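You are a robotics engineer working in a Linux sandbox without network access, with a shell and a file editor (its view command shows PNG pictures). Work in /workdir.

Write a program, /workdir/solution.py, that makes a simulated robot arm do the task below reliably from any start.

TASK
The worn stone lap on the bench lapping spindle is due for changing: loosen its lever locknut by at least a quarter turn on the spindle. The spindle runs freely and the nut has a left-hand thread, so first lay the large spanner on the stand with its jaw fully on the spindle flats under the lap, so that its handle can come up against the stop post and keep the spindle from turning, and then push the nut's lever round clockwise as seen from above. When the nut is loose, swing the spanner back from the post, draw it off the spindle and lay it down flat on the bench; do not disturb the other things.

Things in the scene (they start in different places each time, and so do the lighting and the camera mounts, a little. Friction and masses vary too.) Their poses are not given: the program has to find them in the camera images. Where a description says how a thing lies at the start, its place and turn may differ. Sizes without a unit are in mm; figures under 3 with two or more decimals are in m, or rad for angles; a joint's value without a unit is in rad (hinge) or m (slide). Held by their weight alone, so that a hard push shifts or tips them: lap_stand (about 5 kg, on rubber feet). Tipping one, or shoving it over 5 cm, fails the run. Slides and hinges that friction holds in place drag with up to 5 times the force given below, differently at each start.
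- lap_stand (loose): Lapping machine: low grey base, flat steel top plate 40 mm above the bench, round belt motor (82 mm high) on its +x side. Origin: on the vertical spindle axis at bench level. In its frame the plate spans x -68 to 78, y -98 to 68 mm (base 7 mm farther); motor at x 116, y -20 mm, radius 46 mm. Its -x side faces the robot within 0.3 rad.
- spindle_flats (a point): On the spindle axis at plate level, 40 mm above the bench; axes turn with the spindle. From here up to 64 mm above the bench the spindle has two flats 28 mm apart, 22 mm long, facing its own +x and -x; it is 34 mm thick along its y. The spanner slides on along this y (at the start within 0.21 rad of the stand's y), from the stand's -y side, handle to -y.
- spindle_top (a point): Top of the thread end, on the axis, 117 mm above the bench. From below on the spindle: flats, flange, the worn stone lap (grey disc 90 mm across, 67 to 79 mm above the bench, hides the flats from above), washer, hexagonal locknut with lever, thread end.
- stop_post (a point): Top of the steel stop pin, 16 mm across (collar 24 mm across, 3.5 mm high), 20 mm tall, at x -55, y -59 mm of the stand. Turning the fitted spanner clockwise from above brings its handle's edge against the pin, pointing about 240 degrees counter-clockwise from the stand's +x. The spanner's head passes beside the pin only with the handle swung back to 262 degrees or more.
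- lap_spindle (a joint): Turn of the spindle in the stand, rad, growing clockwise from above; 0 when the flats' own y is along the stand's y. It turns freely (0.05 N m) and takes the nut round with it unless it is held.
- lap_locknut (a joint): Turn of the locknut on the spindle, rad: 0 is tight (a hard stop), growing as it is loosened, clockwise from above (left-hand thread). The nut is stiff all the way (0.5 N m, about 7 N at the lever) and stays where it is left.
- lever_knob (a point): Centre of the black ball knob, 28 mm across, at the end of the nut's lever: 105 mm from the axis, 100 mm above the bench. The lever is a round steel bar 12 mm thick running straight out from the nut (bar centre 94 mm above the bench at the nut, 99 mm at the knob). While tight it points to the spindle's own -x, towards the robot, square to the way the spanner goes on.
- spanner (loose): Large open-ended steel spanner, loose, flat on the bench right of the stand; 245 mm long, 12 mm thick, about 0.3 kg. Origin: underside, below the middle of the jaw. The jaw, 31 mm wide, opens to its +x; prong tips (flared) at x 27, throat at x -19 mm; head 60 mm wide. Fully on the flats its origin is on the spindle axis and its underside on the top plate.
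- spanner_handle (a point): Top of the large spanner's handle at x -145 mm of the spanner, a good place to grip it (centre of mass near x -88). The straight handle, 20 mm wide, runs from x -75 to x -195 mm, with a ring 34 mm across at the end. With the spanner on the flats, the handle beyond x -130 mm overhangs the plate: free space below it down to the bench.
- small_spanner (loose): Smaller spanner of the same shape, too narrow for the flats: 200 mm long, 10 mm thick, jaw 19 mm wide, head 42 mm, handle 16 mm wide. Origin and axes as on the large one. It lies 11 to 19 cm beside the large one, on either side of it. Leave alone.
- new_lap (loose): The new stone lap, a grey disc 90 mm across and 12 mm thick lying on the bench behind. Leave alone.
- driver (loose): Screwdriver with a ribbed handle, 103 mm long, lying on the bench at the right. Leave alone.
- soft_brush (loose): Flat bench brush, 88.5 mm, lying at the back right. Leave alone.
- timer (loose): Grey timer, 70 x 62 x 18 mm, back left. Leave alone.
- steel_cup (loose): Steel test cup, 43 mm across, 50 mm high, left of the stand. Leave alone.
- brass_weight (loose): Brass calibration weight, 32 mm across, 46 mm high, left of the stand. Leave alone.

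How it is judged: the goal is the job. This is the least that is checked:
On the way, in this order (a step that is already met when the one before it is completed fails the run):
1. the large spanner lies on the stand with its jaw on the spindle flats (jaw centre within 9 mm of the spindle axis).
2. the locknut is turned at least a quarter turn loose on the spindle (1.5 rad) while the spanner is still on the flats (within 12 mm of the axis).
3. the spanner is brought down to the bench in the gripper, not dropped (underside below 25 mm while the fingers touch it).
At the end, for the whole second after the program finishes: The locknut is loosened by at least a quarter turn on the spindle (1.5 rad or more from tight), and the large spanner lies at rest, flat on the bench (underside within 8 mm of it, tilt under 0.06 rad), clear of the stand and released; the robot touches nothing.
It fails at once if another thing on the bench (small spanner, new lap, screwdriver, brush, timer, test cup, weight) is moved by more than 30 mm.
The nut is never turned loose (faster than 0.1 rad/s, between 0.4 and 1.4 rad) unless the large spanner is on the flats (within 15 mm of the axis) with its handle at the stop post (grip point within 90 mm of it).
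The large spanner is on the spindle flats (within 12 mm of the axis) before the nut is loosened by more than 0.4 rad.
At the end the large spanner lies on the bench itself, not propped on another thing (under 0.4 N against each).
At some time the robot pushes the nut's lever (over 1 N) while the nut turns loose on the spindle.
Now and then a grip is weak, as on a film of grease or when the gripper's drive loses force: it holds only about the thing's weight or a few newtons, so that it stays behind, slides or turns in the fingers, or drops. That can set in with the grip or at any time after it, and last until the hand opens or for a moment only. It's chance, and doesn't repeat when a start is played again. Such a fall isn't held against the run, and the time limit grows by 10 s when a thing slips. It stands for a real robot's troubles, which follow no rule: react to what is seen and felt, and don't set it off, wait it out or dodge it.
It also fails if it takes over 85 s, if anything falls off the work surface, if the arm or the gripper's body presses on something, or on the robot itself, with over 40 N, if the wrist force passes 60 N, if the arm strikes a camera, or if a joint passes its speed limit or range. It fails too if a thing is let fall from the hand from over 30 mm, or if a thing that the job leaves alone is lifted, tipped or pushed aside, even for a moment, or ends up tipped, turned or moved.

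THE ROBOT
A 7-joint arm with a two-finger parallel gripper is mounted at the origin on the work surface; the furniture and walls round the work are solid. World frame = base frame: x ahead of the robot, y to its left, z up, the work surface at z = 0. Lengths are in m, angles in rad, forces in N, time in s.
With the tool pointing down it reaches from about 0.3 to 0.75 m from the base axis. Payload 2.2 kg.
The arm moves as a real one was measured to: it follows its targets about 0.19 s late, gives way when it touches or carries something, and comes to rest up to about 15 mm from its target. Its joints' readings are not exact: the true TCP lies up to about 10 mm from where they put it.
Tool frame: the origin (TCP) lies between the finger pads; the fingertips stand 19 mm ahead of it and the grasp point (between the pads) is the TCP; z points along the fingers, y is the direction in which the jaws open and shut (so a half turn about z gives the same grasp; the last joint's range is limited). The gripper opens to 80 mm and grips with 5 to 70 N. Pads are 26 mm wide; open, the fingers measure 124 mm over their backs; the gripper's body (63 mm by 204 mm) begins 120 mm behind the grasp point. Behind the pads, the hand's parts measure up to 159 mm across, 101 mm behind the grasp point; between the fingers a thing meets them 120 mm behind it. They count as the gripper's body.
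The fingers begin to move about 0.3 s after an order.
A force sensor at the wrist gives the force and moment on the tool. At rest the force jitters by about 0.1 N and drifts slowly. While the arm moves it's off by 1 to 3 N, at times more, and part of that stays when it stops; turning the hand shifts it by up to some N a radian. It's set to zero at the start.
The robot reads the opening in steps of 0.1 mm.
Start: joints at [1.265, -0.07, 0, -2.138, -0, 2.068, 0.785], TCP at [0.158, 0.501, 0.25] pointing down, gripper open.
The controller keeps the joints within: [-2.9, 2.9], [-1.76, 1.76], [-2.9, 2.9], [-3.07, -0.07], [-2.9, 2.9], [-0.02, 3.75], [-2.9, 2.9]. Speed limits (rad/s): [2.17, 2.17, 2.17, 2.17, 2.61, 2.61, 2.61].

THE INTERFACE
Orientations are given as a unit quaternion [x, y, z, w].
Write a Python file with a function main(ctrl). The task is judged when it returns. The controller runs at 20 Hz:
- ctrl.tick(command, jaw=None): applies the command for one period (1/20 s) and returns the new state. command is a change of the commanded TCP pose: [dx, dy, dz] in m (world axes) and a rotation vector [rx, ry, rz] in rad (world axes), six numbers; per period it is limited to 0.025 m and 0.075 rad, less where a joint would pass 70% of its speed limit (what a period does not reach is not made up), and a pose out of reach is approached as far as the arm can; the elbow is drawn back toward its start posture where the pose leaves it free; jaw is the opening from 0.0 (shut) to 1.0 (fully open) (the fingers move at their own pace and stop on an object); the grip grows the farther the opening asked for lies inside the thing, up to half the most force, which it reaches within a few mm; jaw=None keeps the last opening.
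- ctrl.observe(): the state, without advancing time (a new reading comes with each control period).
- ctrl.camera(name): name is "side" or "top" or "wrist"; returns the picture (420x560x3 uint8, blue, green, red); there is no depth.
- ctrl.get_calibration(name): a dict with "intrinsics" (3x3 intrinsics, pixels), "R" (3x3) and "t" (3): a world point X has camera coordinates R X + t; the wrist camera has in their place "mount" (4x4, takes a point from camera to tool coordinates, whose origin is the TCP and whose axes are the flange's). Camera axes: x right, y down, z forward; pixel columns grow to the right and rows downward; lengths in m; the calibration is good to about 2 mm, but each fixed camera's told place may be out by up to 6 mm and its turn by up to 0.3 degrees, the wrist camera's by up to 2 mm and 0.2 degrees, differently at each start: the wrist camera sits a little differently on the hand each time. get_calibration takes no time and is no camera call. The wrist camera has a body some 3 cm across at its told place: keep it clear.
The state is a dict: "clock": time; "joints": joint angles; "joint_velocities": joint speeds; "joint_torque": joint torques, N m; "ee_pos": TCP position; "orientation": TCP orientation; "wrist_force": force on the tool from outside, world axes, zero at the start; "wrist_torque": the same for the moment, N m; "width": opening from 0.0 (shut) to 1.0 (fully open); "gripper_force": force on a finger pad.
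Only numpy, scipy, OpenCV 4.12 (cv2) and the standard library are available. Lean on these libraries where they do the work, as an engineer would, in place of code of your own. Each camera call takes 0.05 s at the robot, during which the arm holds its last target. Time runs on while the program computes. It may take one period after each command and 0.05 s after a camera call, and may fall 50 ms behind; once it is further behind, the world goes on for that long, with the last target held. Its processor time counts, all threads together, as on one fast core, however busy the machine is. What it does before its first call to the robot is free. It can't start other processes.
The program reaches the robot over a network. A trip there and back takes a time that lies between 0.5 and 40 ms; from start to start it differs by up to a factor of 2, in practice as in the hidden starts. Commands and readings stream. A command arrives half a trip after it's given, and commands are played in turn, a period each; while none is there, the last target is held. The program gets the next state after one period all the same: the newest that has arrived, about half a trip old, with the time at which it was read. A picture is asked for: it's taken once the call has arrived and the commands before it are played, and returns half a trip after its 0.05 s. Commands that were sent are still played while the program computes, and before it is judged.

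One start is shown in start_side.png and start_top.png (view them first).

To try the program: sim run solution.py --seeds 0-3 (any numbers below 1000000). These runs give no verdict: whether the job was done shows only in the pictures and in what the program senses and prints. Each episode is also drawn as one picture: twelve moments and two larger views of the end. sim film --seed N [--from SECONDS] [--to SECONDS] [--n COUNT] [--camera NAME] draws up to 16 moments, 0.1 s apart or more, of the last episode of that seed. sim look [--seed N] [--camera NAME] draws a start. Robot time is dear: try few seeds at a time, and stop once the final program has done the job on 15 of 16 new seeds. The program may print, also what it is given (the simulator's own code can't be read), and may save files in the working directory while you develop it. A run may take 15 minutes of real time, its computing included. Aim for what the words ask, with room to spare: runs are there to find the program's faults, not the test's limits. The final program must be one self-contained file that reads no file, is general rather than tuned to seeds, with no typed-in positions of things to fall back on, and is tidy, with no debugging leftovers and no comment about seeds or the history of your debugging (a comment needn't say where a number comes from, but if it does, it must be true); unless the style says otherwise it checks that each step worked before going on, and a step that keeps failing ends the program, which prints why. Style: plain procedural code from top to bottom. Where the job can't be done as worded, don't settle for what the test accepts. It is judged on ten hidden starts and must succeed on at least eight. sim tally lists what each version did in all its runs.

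View /workdir/start_side.png

View /workdir/start_top.png

```bash
cd /workdir; ls -la; sim --help; sim run --help; sim look --help; sim film --help; nproc; python3 -V
```

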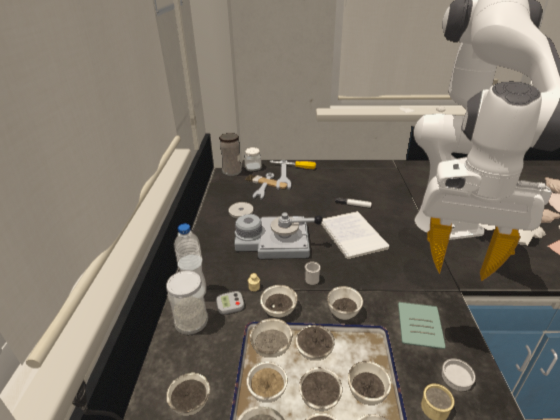

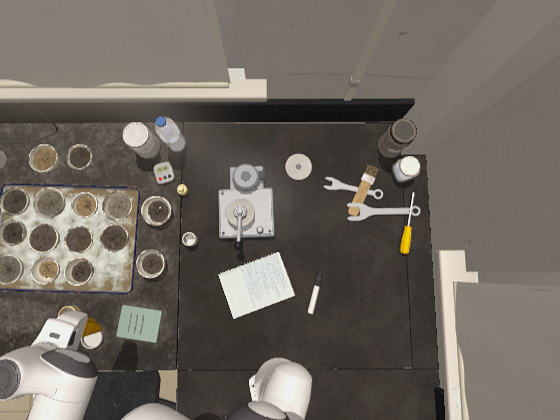

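```text
total 632
drwxr-xr-x  3 agent agent   4096 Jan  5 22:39 .
drwxr-xr-x 23 root  root    4096 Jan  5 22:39 ..
drwxr-xr-x  2 agent agent   4096 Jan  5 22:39 pics
-rw-r--r--  1 agent agent 291323 Jan  1  1970 start_side.png
-rw-r--r--  1 agent agent 338190 Jan  1  1970 start_top.png
usage: sim [-h] {run,look,film,tally} ...

positional arguments:
  {run,look,film,tally}

options:
  -h, --help            show this help message and exit
usage: sim run [-h] [--seeds SEEDS] [--film] program

positional arguments:
  program

options:
  -h, --help     show this help message and exit
  --seeds SEEDS
  --film
usage: sim look [-h] [--seed SEED] [--camera CAMERA]

options:
  -h, --help       show this help message and exit
  --seed SEED
  --camera CAMERA
usage: sim film [-h] [--seed SEED] [--from START] [--to STOP] [--n N]
                [--camera CAMERA]

options:
  -h, --help       show this help message and exit
  --seed SEED
  --from START
  --to STOP
  --n N
  --camera CAMERA
4
Python 3.13.15
```

```bash
cd /workdir; for s in 0 1 2 3 4 5 6 7; do sim look --seed $s --camera top; done; sim look --seed 0 --camera wrist; ls pics; python3 -c "
import cv2
a=cv2.imread('start_top.png');cv2.imwrite('z.png',cv2.resize(a[130:330,180:450],None,fx=4,fy=4,interpolation=cv2.INTER_CUBIC))"
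```

View /workdir/z.png

```text
picture: /workdir/pics/look_1.png
picture: /workdir/pics/look_2.png
picture: /workdir/pics/look_3.png
picture: /workdir/pics/look_4.png
picture: /workdir/pics/look_5.png
picture: /workdir/pics/look_6.png
picture: /workdir/pics/look_7.png
picture: /workdir/pics/look_8.png
picture: /workdir/pics/look_9.png
look_1.png
look_2.png
look_3.png
look_4.png
look_5.png
look_6.png
look_7.png
look_8.png
look_9.png
```

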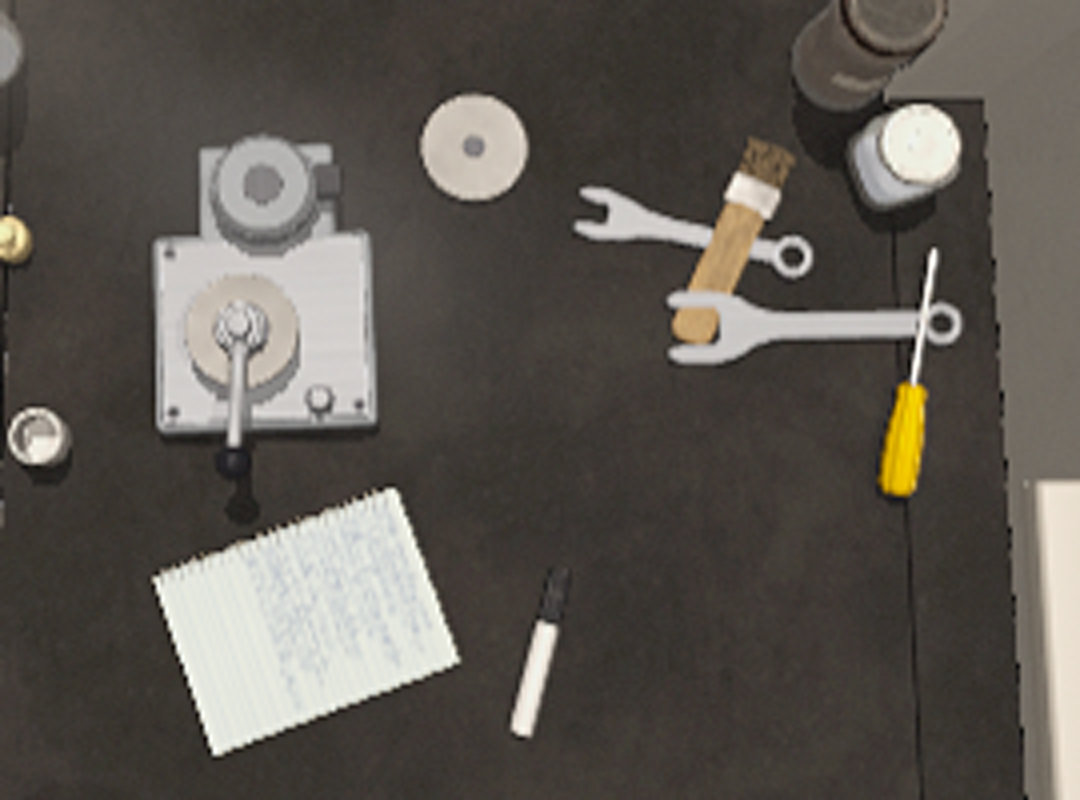

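```bash
cd /workdir; python3 -c "
import cv2,numpy as np
ims=[cv2.imread(f'pics/look_{i}.png') for i in range(1,9)]
print(ims[0].shape)
ims=[cv2.resize(a[100:360,140:460],None,fx=2,fy=2,interpolation=cv2.INTER_CUBIC) for a in ims]
cv2.imwrite('z.png',np.vstack([np.hstack(ims[:2]),np.hstack(ims[2:4])]))
cv2.imwrite('z2.png',np.vstack([np.hstack(ims[4:6]),np.hstack(ims[6:8])]))"
```

View /workdir/z.png

View /workdir/z2.png

View /workdir/pics/look_9.png

```text
(420, 560, 3)
```

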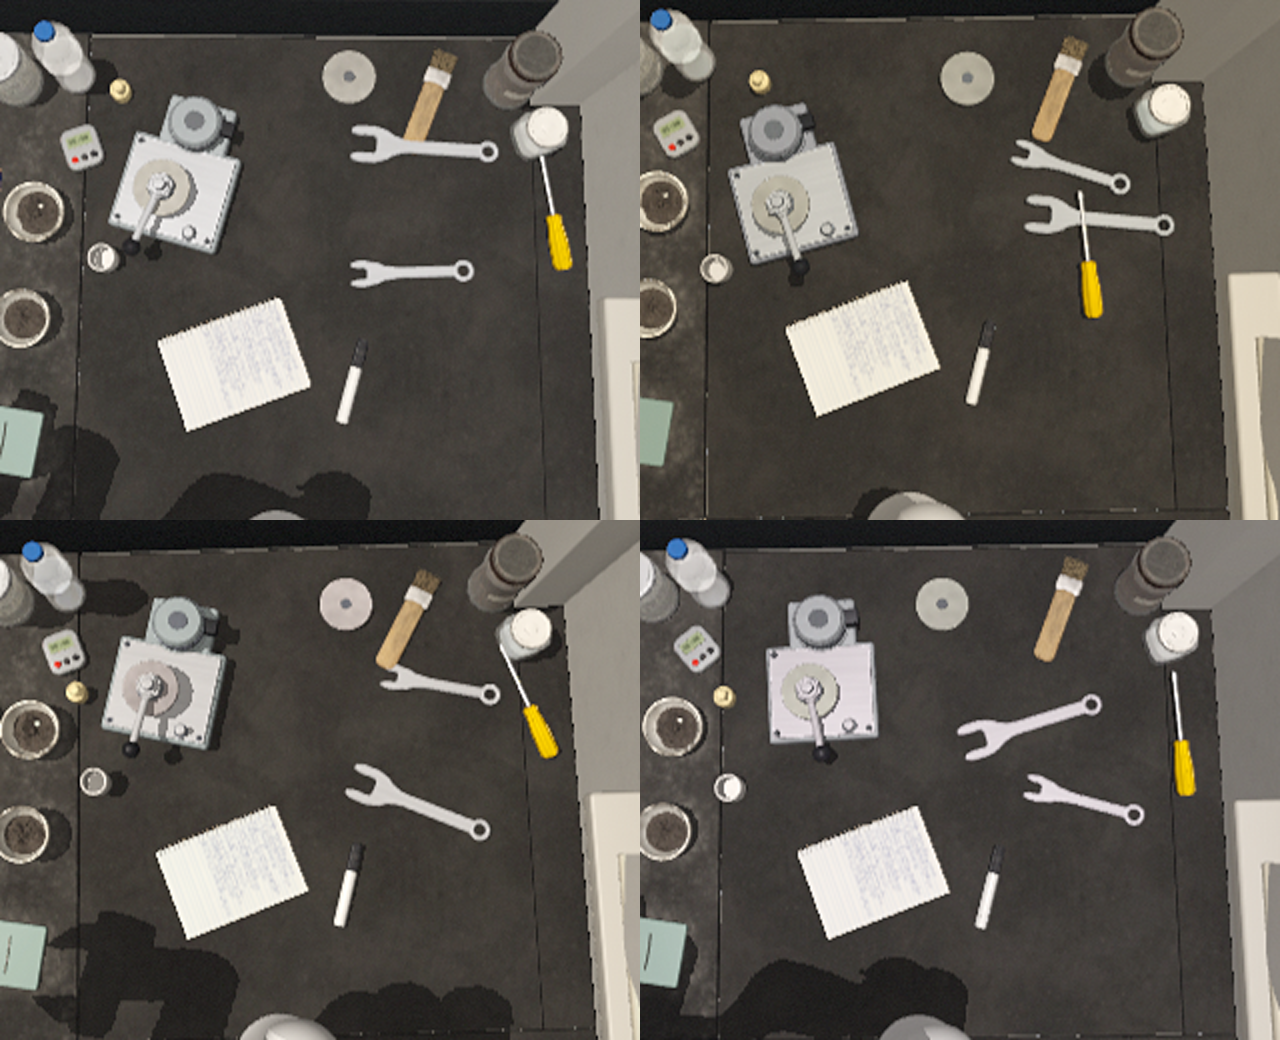

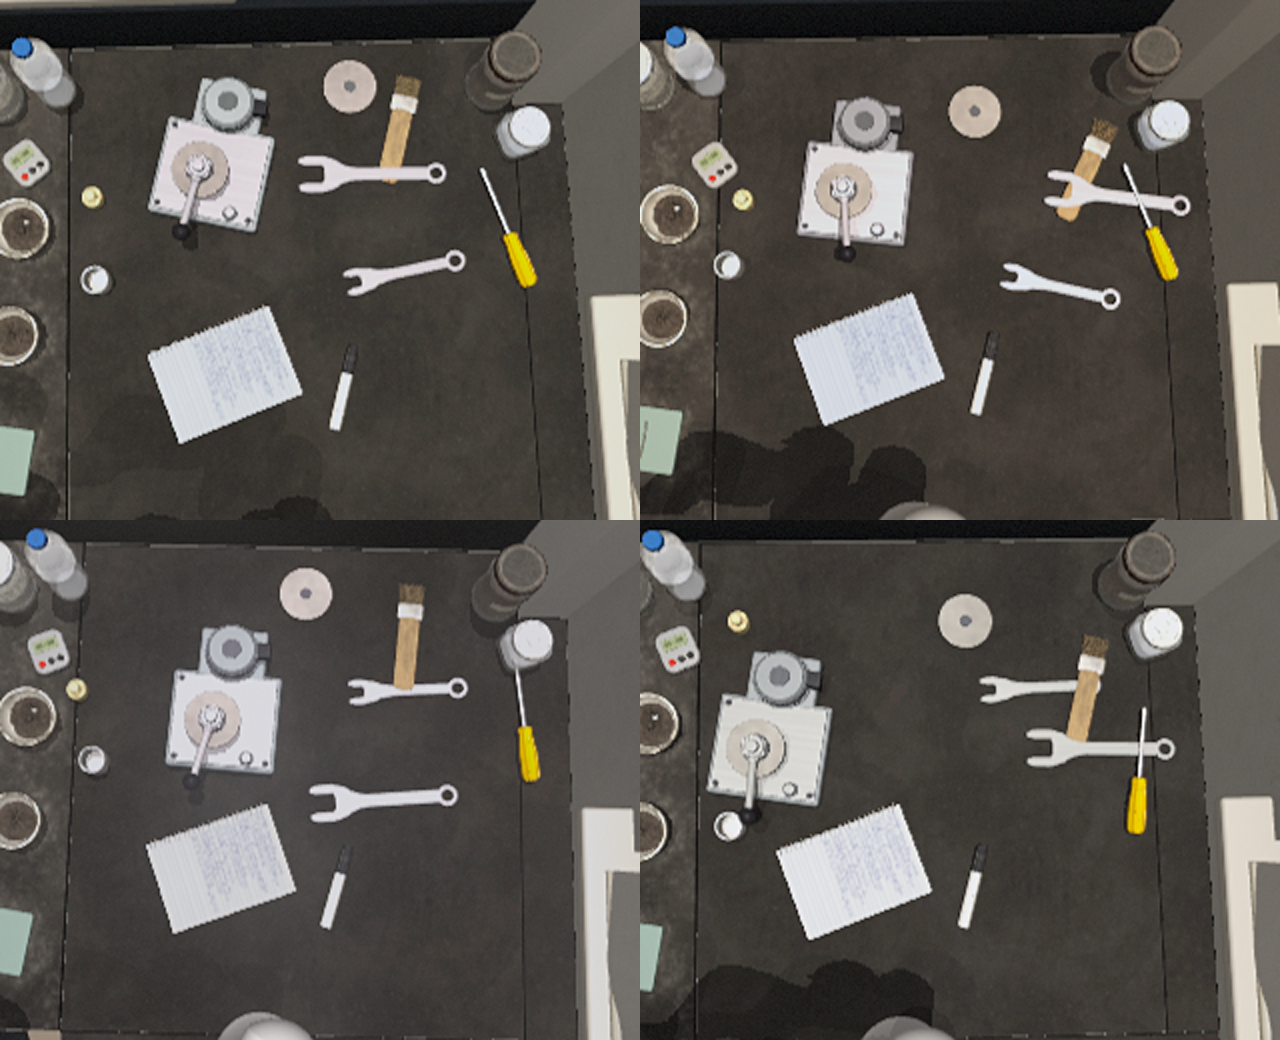

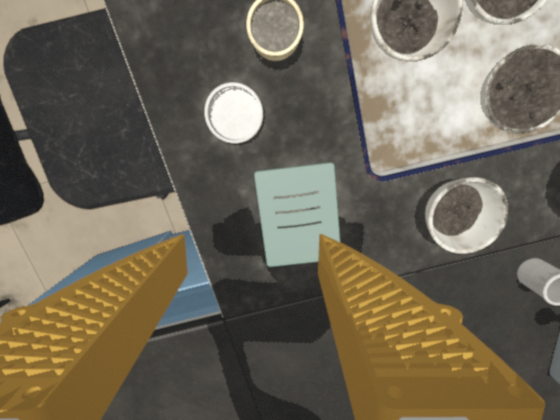

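```bash
cd /workdir; mkdir -p d; cat > ex1.py <<'E'
import numpy as np, cv2, pickle, time
from scipy.spatial.transform import Rotation as Rot
def main(ctrl):
    cal={n:ctrl.get_calibration(n) for n in ('top','side','wrist')}
    np.set_printoptions(precision=4,suppress=True)
    print(cal)
    s=ctrl.observe(); print(s)
    D={'cal':cal,'top':ctrl.camera('top'),'side':ctrl.camera('side'),'w':[],'log':[]}
    p=np.array(s['ee_pos']); R=Rot.from_quat(s['orientation'])
    c=cal['top'];K=np.array(c['intrinsics']);Rc=np.array(c['R']);t=np.array(c['t'])
    def bp(u,v,z):
        o=-Rc.T@t; d=Rc.T@np.linalg.solve(K,[u,v,1]); return o+d*(z-o[2])/d[2]
    def go(q,yaw,T,tilt=0):
        nonlocal p,R
        R1=Rot.from_euler('z',yaw)*Rot.from_euler('y',tilt)*Rot.from_euler('x',np.pi)
        rv=(R1*R.inv()).as_rotvec(); d=np.array(q)-p; n=int(T*20); a=np.diff((1-np.cos(np.linspace(0,np.pi,n+1)))/2)
        for k in list(a)+[0]*16:
            s=ctrl.tick(np.r_[d*k,rv*k]); p=p+d*k; R=Rot.from_rotvec(rv*k)*R
            D['log'].append((p,R.as_quat(),s))
        print(p,np.array(s['ee_pos'])-p,(Rot.from_quat(s['orientation'])*R.inv()).as_rotvec(),s['wrist_force'],s['joints'])
        D['w'].append((ctrl.camera('wrist'),ctrl.observe(),ctrl.camera('top'),ctrl.camera('side')))
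    st=bp(140+(843-640)/2,100+187/2,.1); sp=bp(140+(1140-640)/2,100+200/2,.012)
    print(st,sp)
    go([st[0]-.04,st[1],.25],0,3)
    go([st[0]-.02,st[1]-.06,.2],np.pi/2,2)
    go([st[0],st[1]-.13,.15],np.pi/2,1)
    go([sp[0],sp[1]+.03,.16],np.pi/2,2)
    go([sp[0],sp[1],.06],np.pi/2,1)
    go([sp[0]-.08,sp[1]+.06,.08],0,2,-.5)
    pickle.dump(D,open('d/ex1.pkl','wb'))
E
sim run ex1.py --seeds 5
```

```text
seed 5: ran (18.93 s)
  peaks (forces smoothed over 0.04 s; joint_speed as a share of its limit): {'wrist_N': 0.82, 'joint_speed': 0.5}
  printed:
    {'top': {'intrinsics': array([[430.5189,   0.    , 274.5725],
           [  0.    , 430.5189, 203.9843],
           [  0.    ,   0.    ,   1.    ]]), 'R': array([[-0.0197, -0.9998,  0.0012],
           [-0.9887,  0.0193, -0.1487],
           [ 0.1486, -0.0041, -0.9889]]), 't': array([0.0091, 0.5407, 1.3705])}, 'side': {'intrinsics': array([[387.5737,   0.    , 282.4228],
           [  0.    , 387.5737, 202.1955],
           [  0.    ,   0.    ,   1.    ]]), 'R': array([[-0.9998, -0.0009, -0.0187],
           [ 0.0155,  0.5273, -0.8495],
           [ 0.0106, -0.8497, -0.5272]]), 't': array([0.5278, 0.0607, 1.3626])}, 'wrist': {'intrinsics': array([[326.8985,   0.    , 279.6063],
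           [  0.    , 326.8985, 208.3611],
           [  0.    ,   0.    ,   1.    ]]), 'mount': array([[-0.0007, -0.9658, -0.2592,  0.0764],
           [ 1.    , -0.0002, -0.0018,  0.0175],
           [ 0.0017, -0.2592,  0.9658, -0.1669],
           [ 0.    ,  0.    ,  0.    ,  1.    ]])}}
    {'clock': 0.0, 'joints': array([ 1.265 , -0.0712, -0.0003, -2.1373,  0.    ,  2.0679,  0.785 ]), 'joint_velocities': array([-0.0014, -0.0021,  0.0012, -0.0002,  0.001 , -0.0033, -0.0014]), 'joint_torque': array([  0.0294, -27.5693,   0.0067,  22.3242,   0.5346,   2.3118,
             0.0372]), 'ee_pos': array([0.1583, 0.501 , 0.251 ]), 'orientation': array([ 0.8066,  0.5911,  0.0007, -0.0005]), 'wrist_force': array([0., 0., 0.]), 'wrist_torque': array([-0.0005,  0.0013,  0.0021]), 'gripper_force': 0.0, 'width': 0.9997018633540371}
    [0.5672 0.1022 0.1   ] [ 0.5509 -0.3885  0.012 ]
    [0.5272 0.1022 0.25  ] [-0.0016 -0.0048 -0.0001] [-0.0139 -0.0059  0.019 ] [ 2.3933 -0.9524  0.0193] [ 0.4619 -0.0462 -0.2684 -2.1094 -0.0307  2.068   0.9743]
    [0.5472 0.0422 0.2   ] [-0.001  -0.003   0.0036] [-0.0195  0.0104 -0.007 ] [-0.3111 -0.4052  0.0059] [ 0.2118  0.0519 -0.1336 -2.1131 -0.014   2.1525 -0.6928]
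    [ 0.5672 -0.0278  0.15  ] [-0.0052 -0.002   0.0013] [-0.0161  0.011  -0.0043] [-0.4615 -0.4107  0.1331] [ 0.0618  0.1616 -0.111  -2.1159  0.0016  2.2662 -0.8304]
    [ 0.5509 -0.3585  0.16  ] [0.0008 0.0005 0.0002] [-0.0164 -0.012  -0.0049] [-0.4541 -0.4893 -0.0503] [-0.4487  0.3981 -0.1401 -1.7551  0.0567  2.168  -1.3898]
    [ 0.5509 -0.3885  0.06  ] [-0.0025  0.0057  0.002 ] [ 0.0081  0.0061 -0.0116] [-0.4862 -0.6336  0.078 ] [-0.5477  0.5844 -0.0712 -1.7193  0.0567  2.2921 -1.4193]
    [ 0.4709 -0.3285  0.08  ] [ 0.0054 -0.0012 -0.0034] [0.0024 0.0029 0.0286] [ 0.0781 -1.0206  0.4759] [-0.7669  0.2247  0.1452 -2.3703  1.0781  2.8381 -0.8785]
seed 5 drawn, picture: /workdir/pics/film_1_5.png
1 run
```

```bash
cd /workdir; python3 -c "
import cv2,numpy as np,pickle
D=pickle.load(open('d/ex1.pkl','rb'))
w=[x[0] for x in D['w']]
cv2.imwrite('z.png',np.vstack([np.hstack(w[:3]),np.hstack(w[3:])]))
np.set_printoptions(precision=1,suppress=True,linewidth=200)
from scipy.spatial.transform import Rotation as Rot
for p,q,s in D['log'][::3]: print(round(s['clock'],2),p*1e3,(s['ee_pos']-p)*1e3,(Rot.from_quat(s['orientation'])*Rot.from_quat(q).inv()).as_rotvec()*1e3,s['wrist_force'],s['wrist_torque']*100)
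"
```

View /workdir/z.png

View /workdir/pics/film_1_5.png

```text
0.22 [158.6 500.7 251. ] [-0.2  0.3  0. ] [ 0.1 -0.   0.8] [-0.  -0.2 -0. ] [-0.4  0.4  0.4]
0.37 [162.4 496.6 251. ] [-4.   4.4  0. ] [ 0.  -0.  13.6] [-0.2  0.   0.1] [-0.   1.7  0.9]
0.52 [170.6 487.7 250.9] [-10.3  12.7   0.1] [ 0.2  0.1 38. ] [-0.3  0.4 -0.1] [ 2.7  4.3 -0. ]
0.67 [183.  474.3 250.9] [-15.6  23.1  -0.4] [-0.6  1.  65.9] [-0.3  0.4 -0. ] [4.8 4.3 1.9]
0.82 [199.4 456.5 250.9] [-19.8  31.9  -1.7] [-3.7  3.6 90.8] [ 0.2  0.7 -0.3] [5.8 2.6 0.9]
0.97 [219.3 435.  250.8] [-24.1  38.5  -2.1] [ -5.7   7.3 110.4] [-0.6  0.8  0.4] [5.4 0.5 1. ]
1.12 [242.3 410.2 250.8] [-28.5  43.7  -1.7] [ -5.2  11.9 126.4] [-0.8  0.2  0.8] [5.4 0.6 1. ]
1.27 [267.7 382.7 250.7] [-31.7  47.4  -1.2] [ -4.8  13.9 140. ] [-0.4  1.  -0.2] [ 6.7 -2.6 -1.3]
1.42 [295.  353.2 250.6] [-34.   49.7  -0.8] [ -4.5  14.6 150.6] [ 0.9 -0.6 -0.3] [ 4.6 -4.7  0.2]
1.57 [323.5 322.4 250.5] [-35.6  50.6  -0.6] [ -3.7  14.8 157.9] [ 1.2  0.3 -0.4] [ 3.4 -4.9 -0.5]
1.72 [352.4 291.1 250.5] [-36.6  50.4  -0.4] [ -2.2  14.7 161.9] [ 1.2 -0.   0.3] [ 3.8 -7.8 -1.4]
1.87 [381.1 260.1 250.4] [-36.9  49.   -0.1] [ -0.2  14.2 162.2] [ 1.4  0.2 -0.1] [  2.5 -10.8  -2. ]
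2.02 [408.9 230.1 250.3] [-37.8  46.   -0.5] [  1.6  15.1 159. ] [ 2.3 -0.1  0.8] [  3.6 -14.8  -2.5]
2.17 [435.  201.9 250.2] [-40.8  40.9  -0.8] [  5.4  16.8 152.6] [ 2.1 -0.1  0.2] [ -0.3 -12.1  -4.3]
2.32 [458.8 176.1 250.2] [-42.2  36.1   1. ] [ 11.5  14.  143. ] [ 1.6 -1.  -0.2] [ -2.  -13.1  -4.7]
2.47 [479.8 153.4 250.1] [-39.9  31.    2.6] [ 11.5   8.8 130.9] [ 1.6 -1.1  0.2] [ -2.3 -12.6  -4.7]
2.62 [497.4 134.3 250.1] [-35.3  24.9   2.8] [  4.9   4.3 116.8] [ 2.6 -0.4  0.2] [ -3.4 -14.2  -4.7]
2.77 [511.3 119.4 250. ] [-29.2  17.8   2.3] [ -5.    0.3 100.4] [ 3.  -1.4 -0.2] [ -3.6 -16.1  -5.4]
2.92 [520.9 109.  250. ] [-22.5  11.3   1.7] [-9.8 -2.  80.6] [ 3.1 -1.2 -0.3] [  0.3 -14.4  -6. ]
3.07 [526.2 103.3 250. ] [-14.9   4.5   1. ] [-11.3  -3.6  57.9] [ 2.6 -1.1 -0.3] [  0.9 -15.4  -6.1]
3.22 [527.2 102.2 250. ] [-7.  -3.   0.3] [-11.9  -4.6  34.4] [ 3.4 -1.2  0.4] [ -0.7 -17.6  -7.7]
3.37 [527.2 102.2 250. ] [-2.6 -6.2 -0.2] [-12.8  -5.   22.6] [ 2.8 -0.9  0.1] [  0.3 -15.3  -6.3]
3.52 [527.2 102.2 250. ] [-1.7 -5.5 -0.4] [-13.4  -5.2  20.3] [ 2.6 -0.7 -0.3] [  3.7 -13.   -6.3]
3.67 [527.2 102.2 250. ] [-1.7 -4.6 -0.3] [-13.6  -5.5  20.1] [ 2.5 -0.7 -0.2] [  4.3 -12.9  -5.5]
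3.82 [527.2 102.2 250. ] [-1.7 -4.6 -0.2] [-13.8  -5.7  19.8] [ 2.5 -0.9 -0.3] [  2.8 -12.1  -5.8]
3.97 [527.2 102.2 250. ] [-1.6 -4.8 -0.1] [-13.9  -5.9  19. ] [ 2.4 -1.   0. ] [  2.8 -11.7  -5.2]
4.39 [527.5 101.4 249.3] [-1.9 -4.2  0.6] [-14.   -6.2  -3.7] [ 2.4 -0.9 -0. ] [  2.9 -11.8  -6.3]
4.54 [528.3  98.9 247.3] [-2.7 -1.5  2.6] [-14.2  -6.6 -66.6] [ 2.4 -0.9 -0. ] [  3.7 -11.2  -6.6]
4.69 [529.6  95.  244. ] [-4.   1.8  5. ] [ -15.3   -5.7 -136. ] [ 2.6 -0.3 -0.1] [  7.  -12.7  -6.4]
4.84 [531.3  89.8 239.7] [-5.5  3.6  7.2] [ -17.4   -2.6 -193.6] [ 1.8  0.  -0.1] [  7.7 -11.5  -5.9]
4.99 [533.4  83.7 234.6] [-7.1  4.2  9.1] [ -20.6    2.5 -239.7] [ 1.5 -0.2 -0.3] [ 6.3 -8.5 -4.3]
5.14 [535.6  76.9 228.9] [-7.5  4.9 10.9] [ -22.4    4.6 -272.6] [2.6 0.1 0.4] [  7.1 -10.5  -4. ]
5.29 [538.   69.8 223. ] [-6.8  5.5 12. ] [ -22.9    4.5 -290.6] [ 1.4  0.1 -0.3] [ 7.5 -8.8 -2.5]
5.44 [540.3  62.9 217.3] [-5.8  5.6 12.4] [ -23.1    4.6 -292.9] [ 1.2  0.1 -0.8] [ 5.9 -7.5 -0.1]
5.59 [542.4  56.5 211.9] [-4.8  5.1 12.2] [ -23.2    4.9 -279.5] [ 1.7  0.4 -0.5] [ 2.4 -7.3  0.9]
5.74 [544.3  51.  207.3] [-3.8  4.1 11.4] [ -22.9    5.4 -251. ] [ 0.6  0.8 -0.2] [ 3.1 -5.   0.8]
5.89 [545.7  46.6 203.7] [-3.2  2.5 10. ] [ -22.6    6.2 -209. ] [-0.  -0.1  0.2] [ 0.9 -4.8  0.3]
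6.04 [546.7  43.6 201.2] [-2.5  0.6  8.2] [ -22.2    7.4 -155.6] [ 0.6 -0.6 -0.2] [-0.3 -4.6  2. ]
6.19 [547.2  42.3 200.1] [-1.8 -1.6  6.2] [-21.7   8.6 -94.2] [-0.4 -0.7 -0.2] [-2.1 -1.7  1.3]
6.34 [547.2  42.2 200. ] [-1.2 -3.4  4.4] [-21.3   9.6 -37.4] [-0.3 -0.5 -0.2] [-2.9 -2.5  0.5]
6.49 [547.2  42.2 200. ] [-1.  -3.9  3.7] [-21.   10.2 -15.1] [-0.3 -0.3 -0.1] [-1.4 -2.4  0.1]
6.64 [547.2  42.2 200. ] [-1.  -3.4  3.7] [-20.5  10.2  -8.9] [-0.3 -0.3 -0. ] [-2.6 -2.3  0.7]
6.79 [547.2  42.2 200. ] [-1.  -3.   3.7] [-20.1  10.3  -7.2] [-0.3 -0.5 -0.1] [-3.1 -2.5  1.1]
6.94 [547.2  42.2 200. ] [-1.  -3.   3.7] [-19.8  10.3  -6.9] [-0.3 -0.5 -0. ] [-2.7 -2.1  0.5]
7.37 [547.3  41.7 199.7] [-1.1 -2.6  3.9] [-19.1  10.4  -7. ] [-0.3 -0.6 -0.1] [-4.2 -2.2  0.7]
7.52 [549.1  35.5 195.2] [-2.9  3.6  8.4] [-19.   10.3  -6.9] [-0.4 -0.3 -0. ] [-1.7 -1.5  0.7]
7.67 [552.7  23.1 186.3] [-5.4 13.5 16. ] [-19.    8.6  -6.3] [-0.9  0.1  0.2] [ 4.1 -0.2  0.1]
7.82 [557.2   7.2 175. ] [-7.5 20.3 21.8] [-19.8   6.6  -5.5] [-0.8 -0.1 -0.1] [ 3.4 -0.5 -0.5]
7.97 [561.7  -8.7 163.7] [-8.5 21.9 22.9] [-19.8   6.4  -5.2] [0.  0.1 0.1] [-0.2 -1.1 -0.6]
8.12 [565.3 -21.1 154.8] [-8.2 18.  19.2] [-19.1   7.4  -5.5] [-0.1 -1.  -0.3] [-4.2 -0.2 -0.9]
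8.27 [567.1 -27.4 150.3] [-7.4  9.4 11.7] [-18.5   9.3  -6. ] [-0.1 -0.3 -0.6] [-7.5 -2.  -0.4]
8.42 [567.2 -27.8 150. ] [-6.4  0.   3.6] [-18.1  11.4  -6.4] [-0.2 -0.7 -0.8] [-10.1  -3.5   1. ]
8.57 [567.2 -27.8 150. ] [-6.3 -3.5  0.6] [-18.5  13.   -6.4] [-0.1 -0.5 -0.3] [-5.9 -3.3 -0.2]
8.72 [567.2 -27.8 150. ] [-5.8 -3.1  1. ] [-18.3  12.   -5.6] [-0.1 -0.5  0.1] [-3.1 -2.3  0.6]
8.87 [567.2 -27.8 150. ] [-5.3 -2.2  1.3] [-17.5  11.1  -4.2] [-0.4 -0.4  0.1] [-3.8 -1.4  1. ]
9.02 [567.2 -27.8 150. ] [-5.2 -2.   1.4] [-16.7  11.   -4.1] [-0.6 -0.5  0.1] [-4.1 -1.2  0.8]
9.44 [567.2 -28.3 150. ] [-5.2 -1.4  1.2] [-14.8  11.1  -4.6] [-0.4 -0.4  0.2] [-5.1 -0.8  0.4]
9.59 [566.8 -35.9 150.2] [-4.8  6.1  1. ] [-14.6  11.   -4.8] [-0.5 -0.4  0.3] [-3.  -1.2  0.4]
9.74 [566.  -52.2 150.7] [-4.1 19.5  0.6] [-14.5  11.   -5.8] [ 0.  0. -0.] [ 4.2 -2.2  0.9]
9.89 [564.8 -76.2 151.5] [-3.3 32.7  0.1] [-14.3  10.5  -5.7] [-0.7  0.7  0.3] [ 4.7 -1.2 -0.7]
10.04 [ 563.3 -106.8  152.4] [-2.7 43.2  0.2] [-14.6   9.   -5.5] [-0.6  0.1  0.7] [ 3.6 -2.8  0.4]
10.19 [ 561.6 -142.1  153.5] [-2.4 49.9  0.7] [-16.7   5.8  -5.8] [-0.2  0.3  0.1] [ 0.2 -0.1  0.1]
10.34 [ 559.7 -180.2  154.6] [-2.1 53.9  1. ] [-18.2   1.4  -6.7] [-0.9  0.2  0.6] [-2.1  2.  -0.1]
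10.49 [ 557.8 -219.   155.8] [-1.5 55.4  1. ] [-20.   -4.9  -7.4] [-0.7  0.1 -0.1] [-0.2  2.4 -1.3]
10.64 [ 556.  -256.4  156.9] [-0.8 53.7  1. ] [-23.1 -12.2  -8.1] [-0.2  0.4 -0.4] [-4.9  3.2 -0.1]
10.79 [ 554.3 -290.3  157.9] [-1.7 49.6  1. ] [-24.6 -13.1  -8.7] [-0.1 -0.4 -0.6] [-4.7  5.  -0.3]
10.94 [ 552.9 -318.9  158.8] [-2.7 42.9  1.5] [-25.  -11.9  -9. ] [-0.4 -0.8  0. ] [-7.2  3.7 -0.2]
11.09 [ 551.8 -340.4  159.5] [-3.5 33.8  1.9] [-25.3 -10.3  -8.8] [-0.2 -0.3  0.3] [-5.7  4.  -1. ]
11.24 [ 551.2 -353.9  159.9] [-4.1 22.1  1.9] [-25.9  -8.5  -8.9] [-0.2 -0.6 -0.3] [-9.8  4.2  0.7]
11.39 [ 550.9 -358.5  160. ] [-4.5  8.3  1.7] [-27.3  -6.3  -9. ] [-0.7 -0.7 -0.1] [-9.9  4.4 -1.3]
11.54 [ 550.9 -358.5  160. ] [-3.9 -1.3  1.1] [-27.8  -5.1  -8.9] [-0.6 -1.2 -0. ] [-10.7   3.   -0.6]
11.69 [ 550.9 -358.5  160. ] [-1.9 -2.3  0.5] [-25.5  -6.2  -7.9] [-0.6 -0.6  0.3] [-4.5  2.6 -0.4]
11.84 [ 550.9 -358.5  160. ] [-0.3 -0.7  0.3] [-22.6  -8.   -5.3] [-0.6 -0.5  0.1] [-2.8  4.7  0.4]
11.99 [ 550.9 -358.5  160. ] [0.5 0.2 0.3] [-19.9  -9.8  -4.4] [-0.5 -0.4 -0. ] [-3.7  3.5 -0.1]
12.14 [ 550.9 -358.5  160. ] [0.8 0.4 0.3] [-17.3 -11.5  -4.7] [-0.6 -0.4  0.1] [-5.1  4.9 -0.1]
12.57 [ 550.9 -359.2  157.6] [1.2 1.6 2.5] [-12.7 -14.3  -5.2] [-0.7 -0.5 -0.1] [-6.7  5.6  0. ]
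12.72 [ 550.9 -362.9  145.4] [ 1.3  5.5 14.4] [-11.7 -14.4  -5.2] [-0.5 -0.4  0.3] [-6.5  4.5  0.7]
12.87 [ 550.9 -368.8  125.5] [-0.4 11.3 29.5] [-6.6 -8.9 -7.2] [-0.2 -0.2  0.7] [-6.3  1.   0.7]
13.02 [ 550.9 -375.8  102.2] [-4.2 16.  39. ] [  1.4   3.5 -10.5] [-1.  -0.6  0.7] [-5.3  4.4  1.3]
13.17 [ 550.9 -382.3   80.6] [-5.5 16.  38.9] [  1.4   7.3 -11.2] [-0.8  0.1 -0.5] [-10.6  -0.2   1.3]
13.32 [ 550.9 -386.8   65.4] [-6.8 13.6 29.4] [  0.9  10.7 -11.2] [-0.3 -0.1 -0.6] [-10.9  -0.4   1.7]
13.47 [ 550.9 -388.5   60. ] [-7.5  9.6 14.2] [  1.6  13.8 -11.2] [-0.6 -0.6 -0.2] [-12.1  -0.1   1.4]
13.62 [ 550.9 -388.5   60. ] [-7.   6.3  2.4] [  3.3  15.2 -11.5] [-0.6 -0.6 -0.8] [-14.2  -0.9   1.5]
13.77 [ 550.9 -388.5   60. ] [-5.5  5.4  0.2] [  4.8  13.7 -11.8] [-0.4 -0.7 -0.3] [-12.3  -1.4   1.4]
13.92 [ 550.9 -388.5   60. ] [-3.5  5.2  1.6] [  4.8   9.6 -11.2] [-0.4 -0.6  0.3] [-11.1  -1.2   1. ]
14.07 [ 550.9 -388.5   60. ] [-2.7  5.3  2.1] [  5.9   7.4 -11.1] [-0.5 -0.7  0.1] [-12.1   0.5   0.8]
14.22 [ 550.9 -388.5   60. ] [-2.5  5.6  2. ] [  7.6   6.4 -11.4] [-0.6 -0.6  0.2] [-12.2   1.4   1.1]
14.64 [ 550.5 -388.1   60.1] [-2.   5.4  1.7] [ 7.3  7.6 -1.7] [-0.5 -0.6  0. ] [-12.2   2.3   0.6]
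14.79 [ 547.9 -386.2   60.8] [0.6 3.5 1.1] [-4.6 19.7 47.2] [-0.6 -0.6  0. ] [-10.3   0.8   1.4]
14.94 [ 543.3 -382.7   61.9] [ 4.1 -1.6 -0.1] [-25.4  41.  121.7] [-0.6 -0.5 -0.2] [-9.6  2.7  2.1]
15.09 [ 536.9 -377.9   63.5] [10.  -8.6 -2.5] [-46.9  59.8 185.1] [-0.2  0.   0.1] [-14.1   0.6   0.7]
15.24 [ 529.1 -372.1   65.5] [ 15.6 -13.6  -6.7] [-60.6  71.2 235.2] [-0.5 -0.6  0.1] [-18.8   8.    1.2]
15.39 [ 520.3 -365.5   67.7] [ 19.5 -16.9  -9.2] [-69.6  78.  272.2] [ 0.1 -0.7 -0.8] [-23.   16.6   1.6]
15.54 [ 510.9 -358.5   70. ] [ 22.2 -19.   -9.8] [-75.   80.  294.7] [-0.4 -0.4 -0.5] [-27.7  28.5   1.8]
15.69 [ 501.6 -351.5   72.3] [ 23.8 -19.8  -9.8] [-76.4  77.8 302. ] [ 0.4 -1.2 -0.5] [-29.   42.4   1.8]
15.84 [ 492.8 -344.8   74.5] [ 24.  -19.2  -9.7] [-73.7  72.3 293.7] [ 0.4 -1.6 -0.1] [-27.3  55.8   0.3]
15.99 [ 485.  -339.    76.5] [ 23.  -17.2  -9.5] [-66.9  63.8 270.4] [-0.3 -1.2 -0.1] [-24.2  69.7   0.6]
16.14 [ 478.6 -334.2   78.1] [ 20.6 -14.2  -8.9] [-56.6  53.2 233.6] [-0.1 -1.   0.3] [-19.2  81.    0.8]
16.29 [ 474.  -330.7   79.2] [ 17.1 -10.6  -7.9] [-43.5  40.9 185.7] [ 0.4 -0.9  0.1] [-12.2  88.9   0.6]
16.44 [ 471.4 -328.8   79.9] [12.9 -6.8 -6.7] [-28.   27.2 129.4] [ 0.2 -0.8  0. ] [-6.9 94.1 -0.9]
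16.59 [ 470.9 -328.5   80. ] [ 8.6 -3.2 -5.3] [-11.6  13.   70.3] [ 0.1 -0.4 -0.3] [-1.9 96.3 -1.7]
16.74 [ 470.9 -328.5   80. ] [ 6.  -1.2 -4.3] [-2.4  5.9 40.3] [ 0.1 -0.8  0.4] [-2.  98.3 -0.4]
16.89 [ 470.9 -328.5   80. ] [ 5.4 -1.  -3.6] [ 0.9  3.6 31.8] [-0.  -1.1  0.5] [-3.  97.6 -0.8]
17.04 [ 470.9 -328.5   80. ] [ 5.3 -1.2 -3.5] [ 1.9  3.  29.3] [ 0.  -1.2  0.5] [-4.1 97.2 -0.9]
17.19 [ 470.9 -328.5   80. ] [ 5.3 -1.2 -3.5] [ 2.3  2.9 28.7] [ 0.1 -1.1  0.4] [-3.3 97.1 -0.8]
17.34 [ 470.9 -328.5   80. ] [ 5.4 -1.2 -3.4] [ 2.4  2.9 28.6] [ 0.1 -1.   0.5] [-3.3 97.2 -0.7]
```

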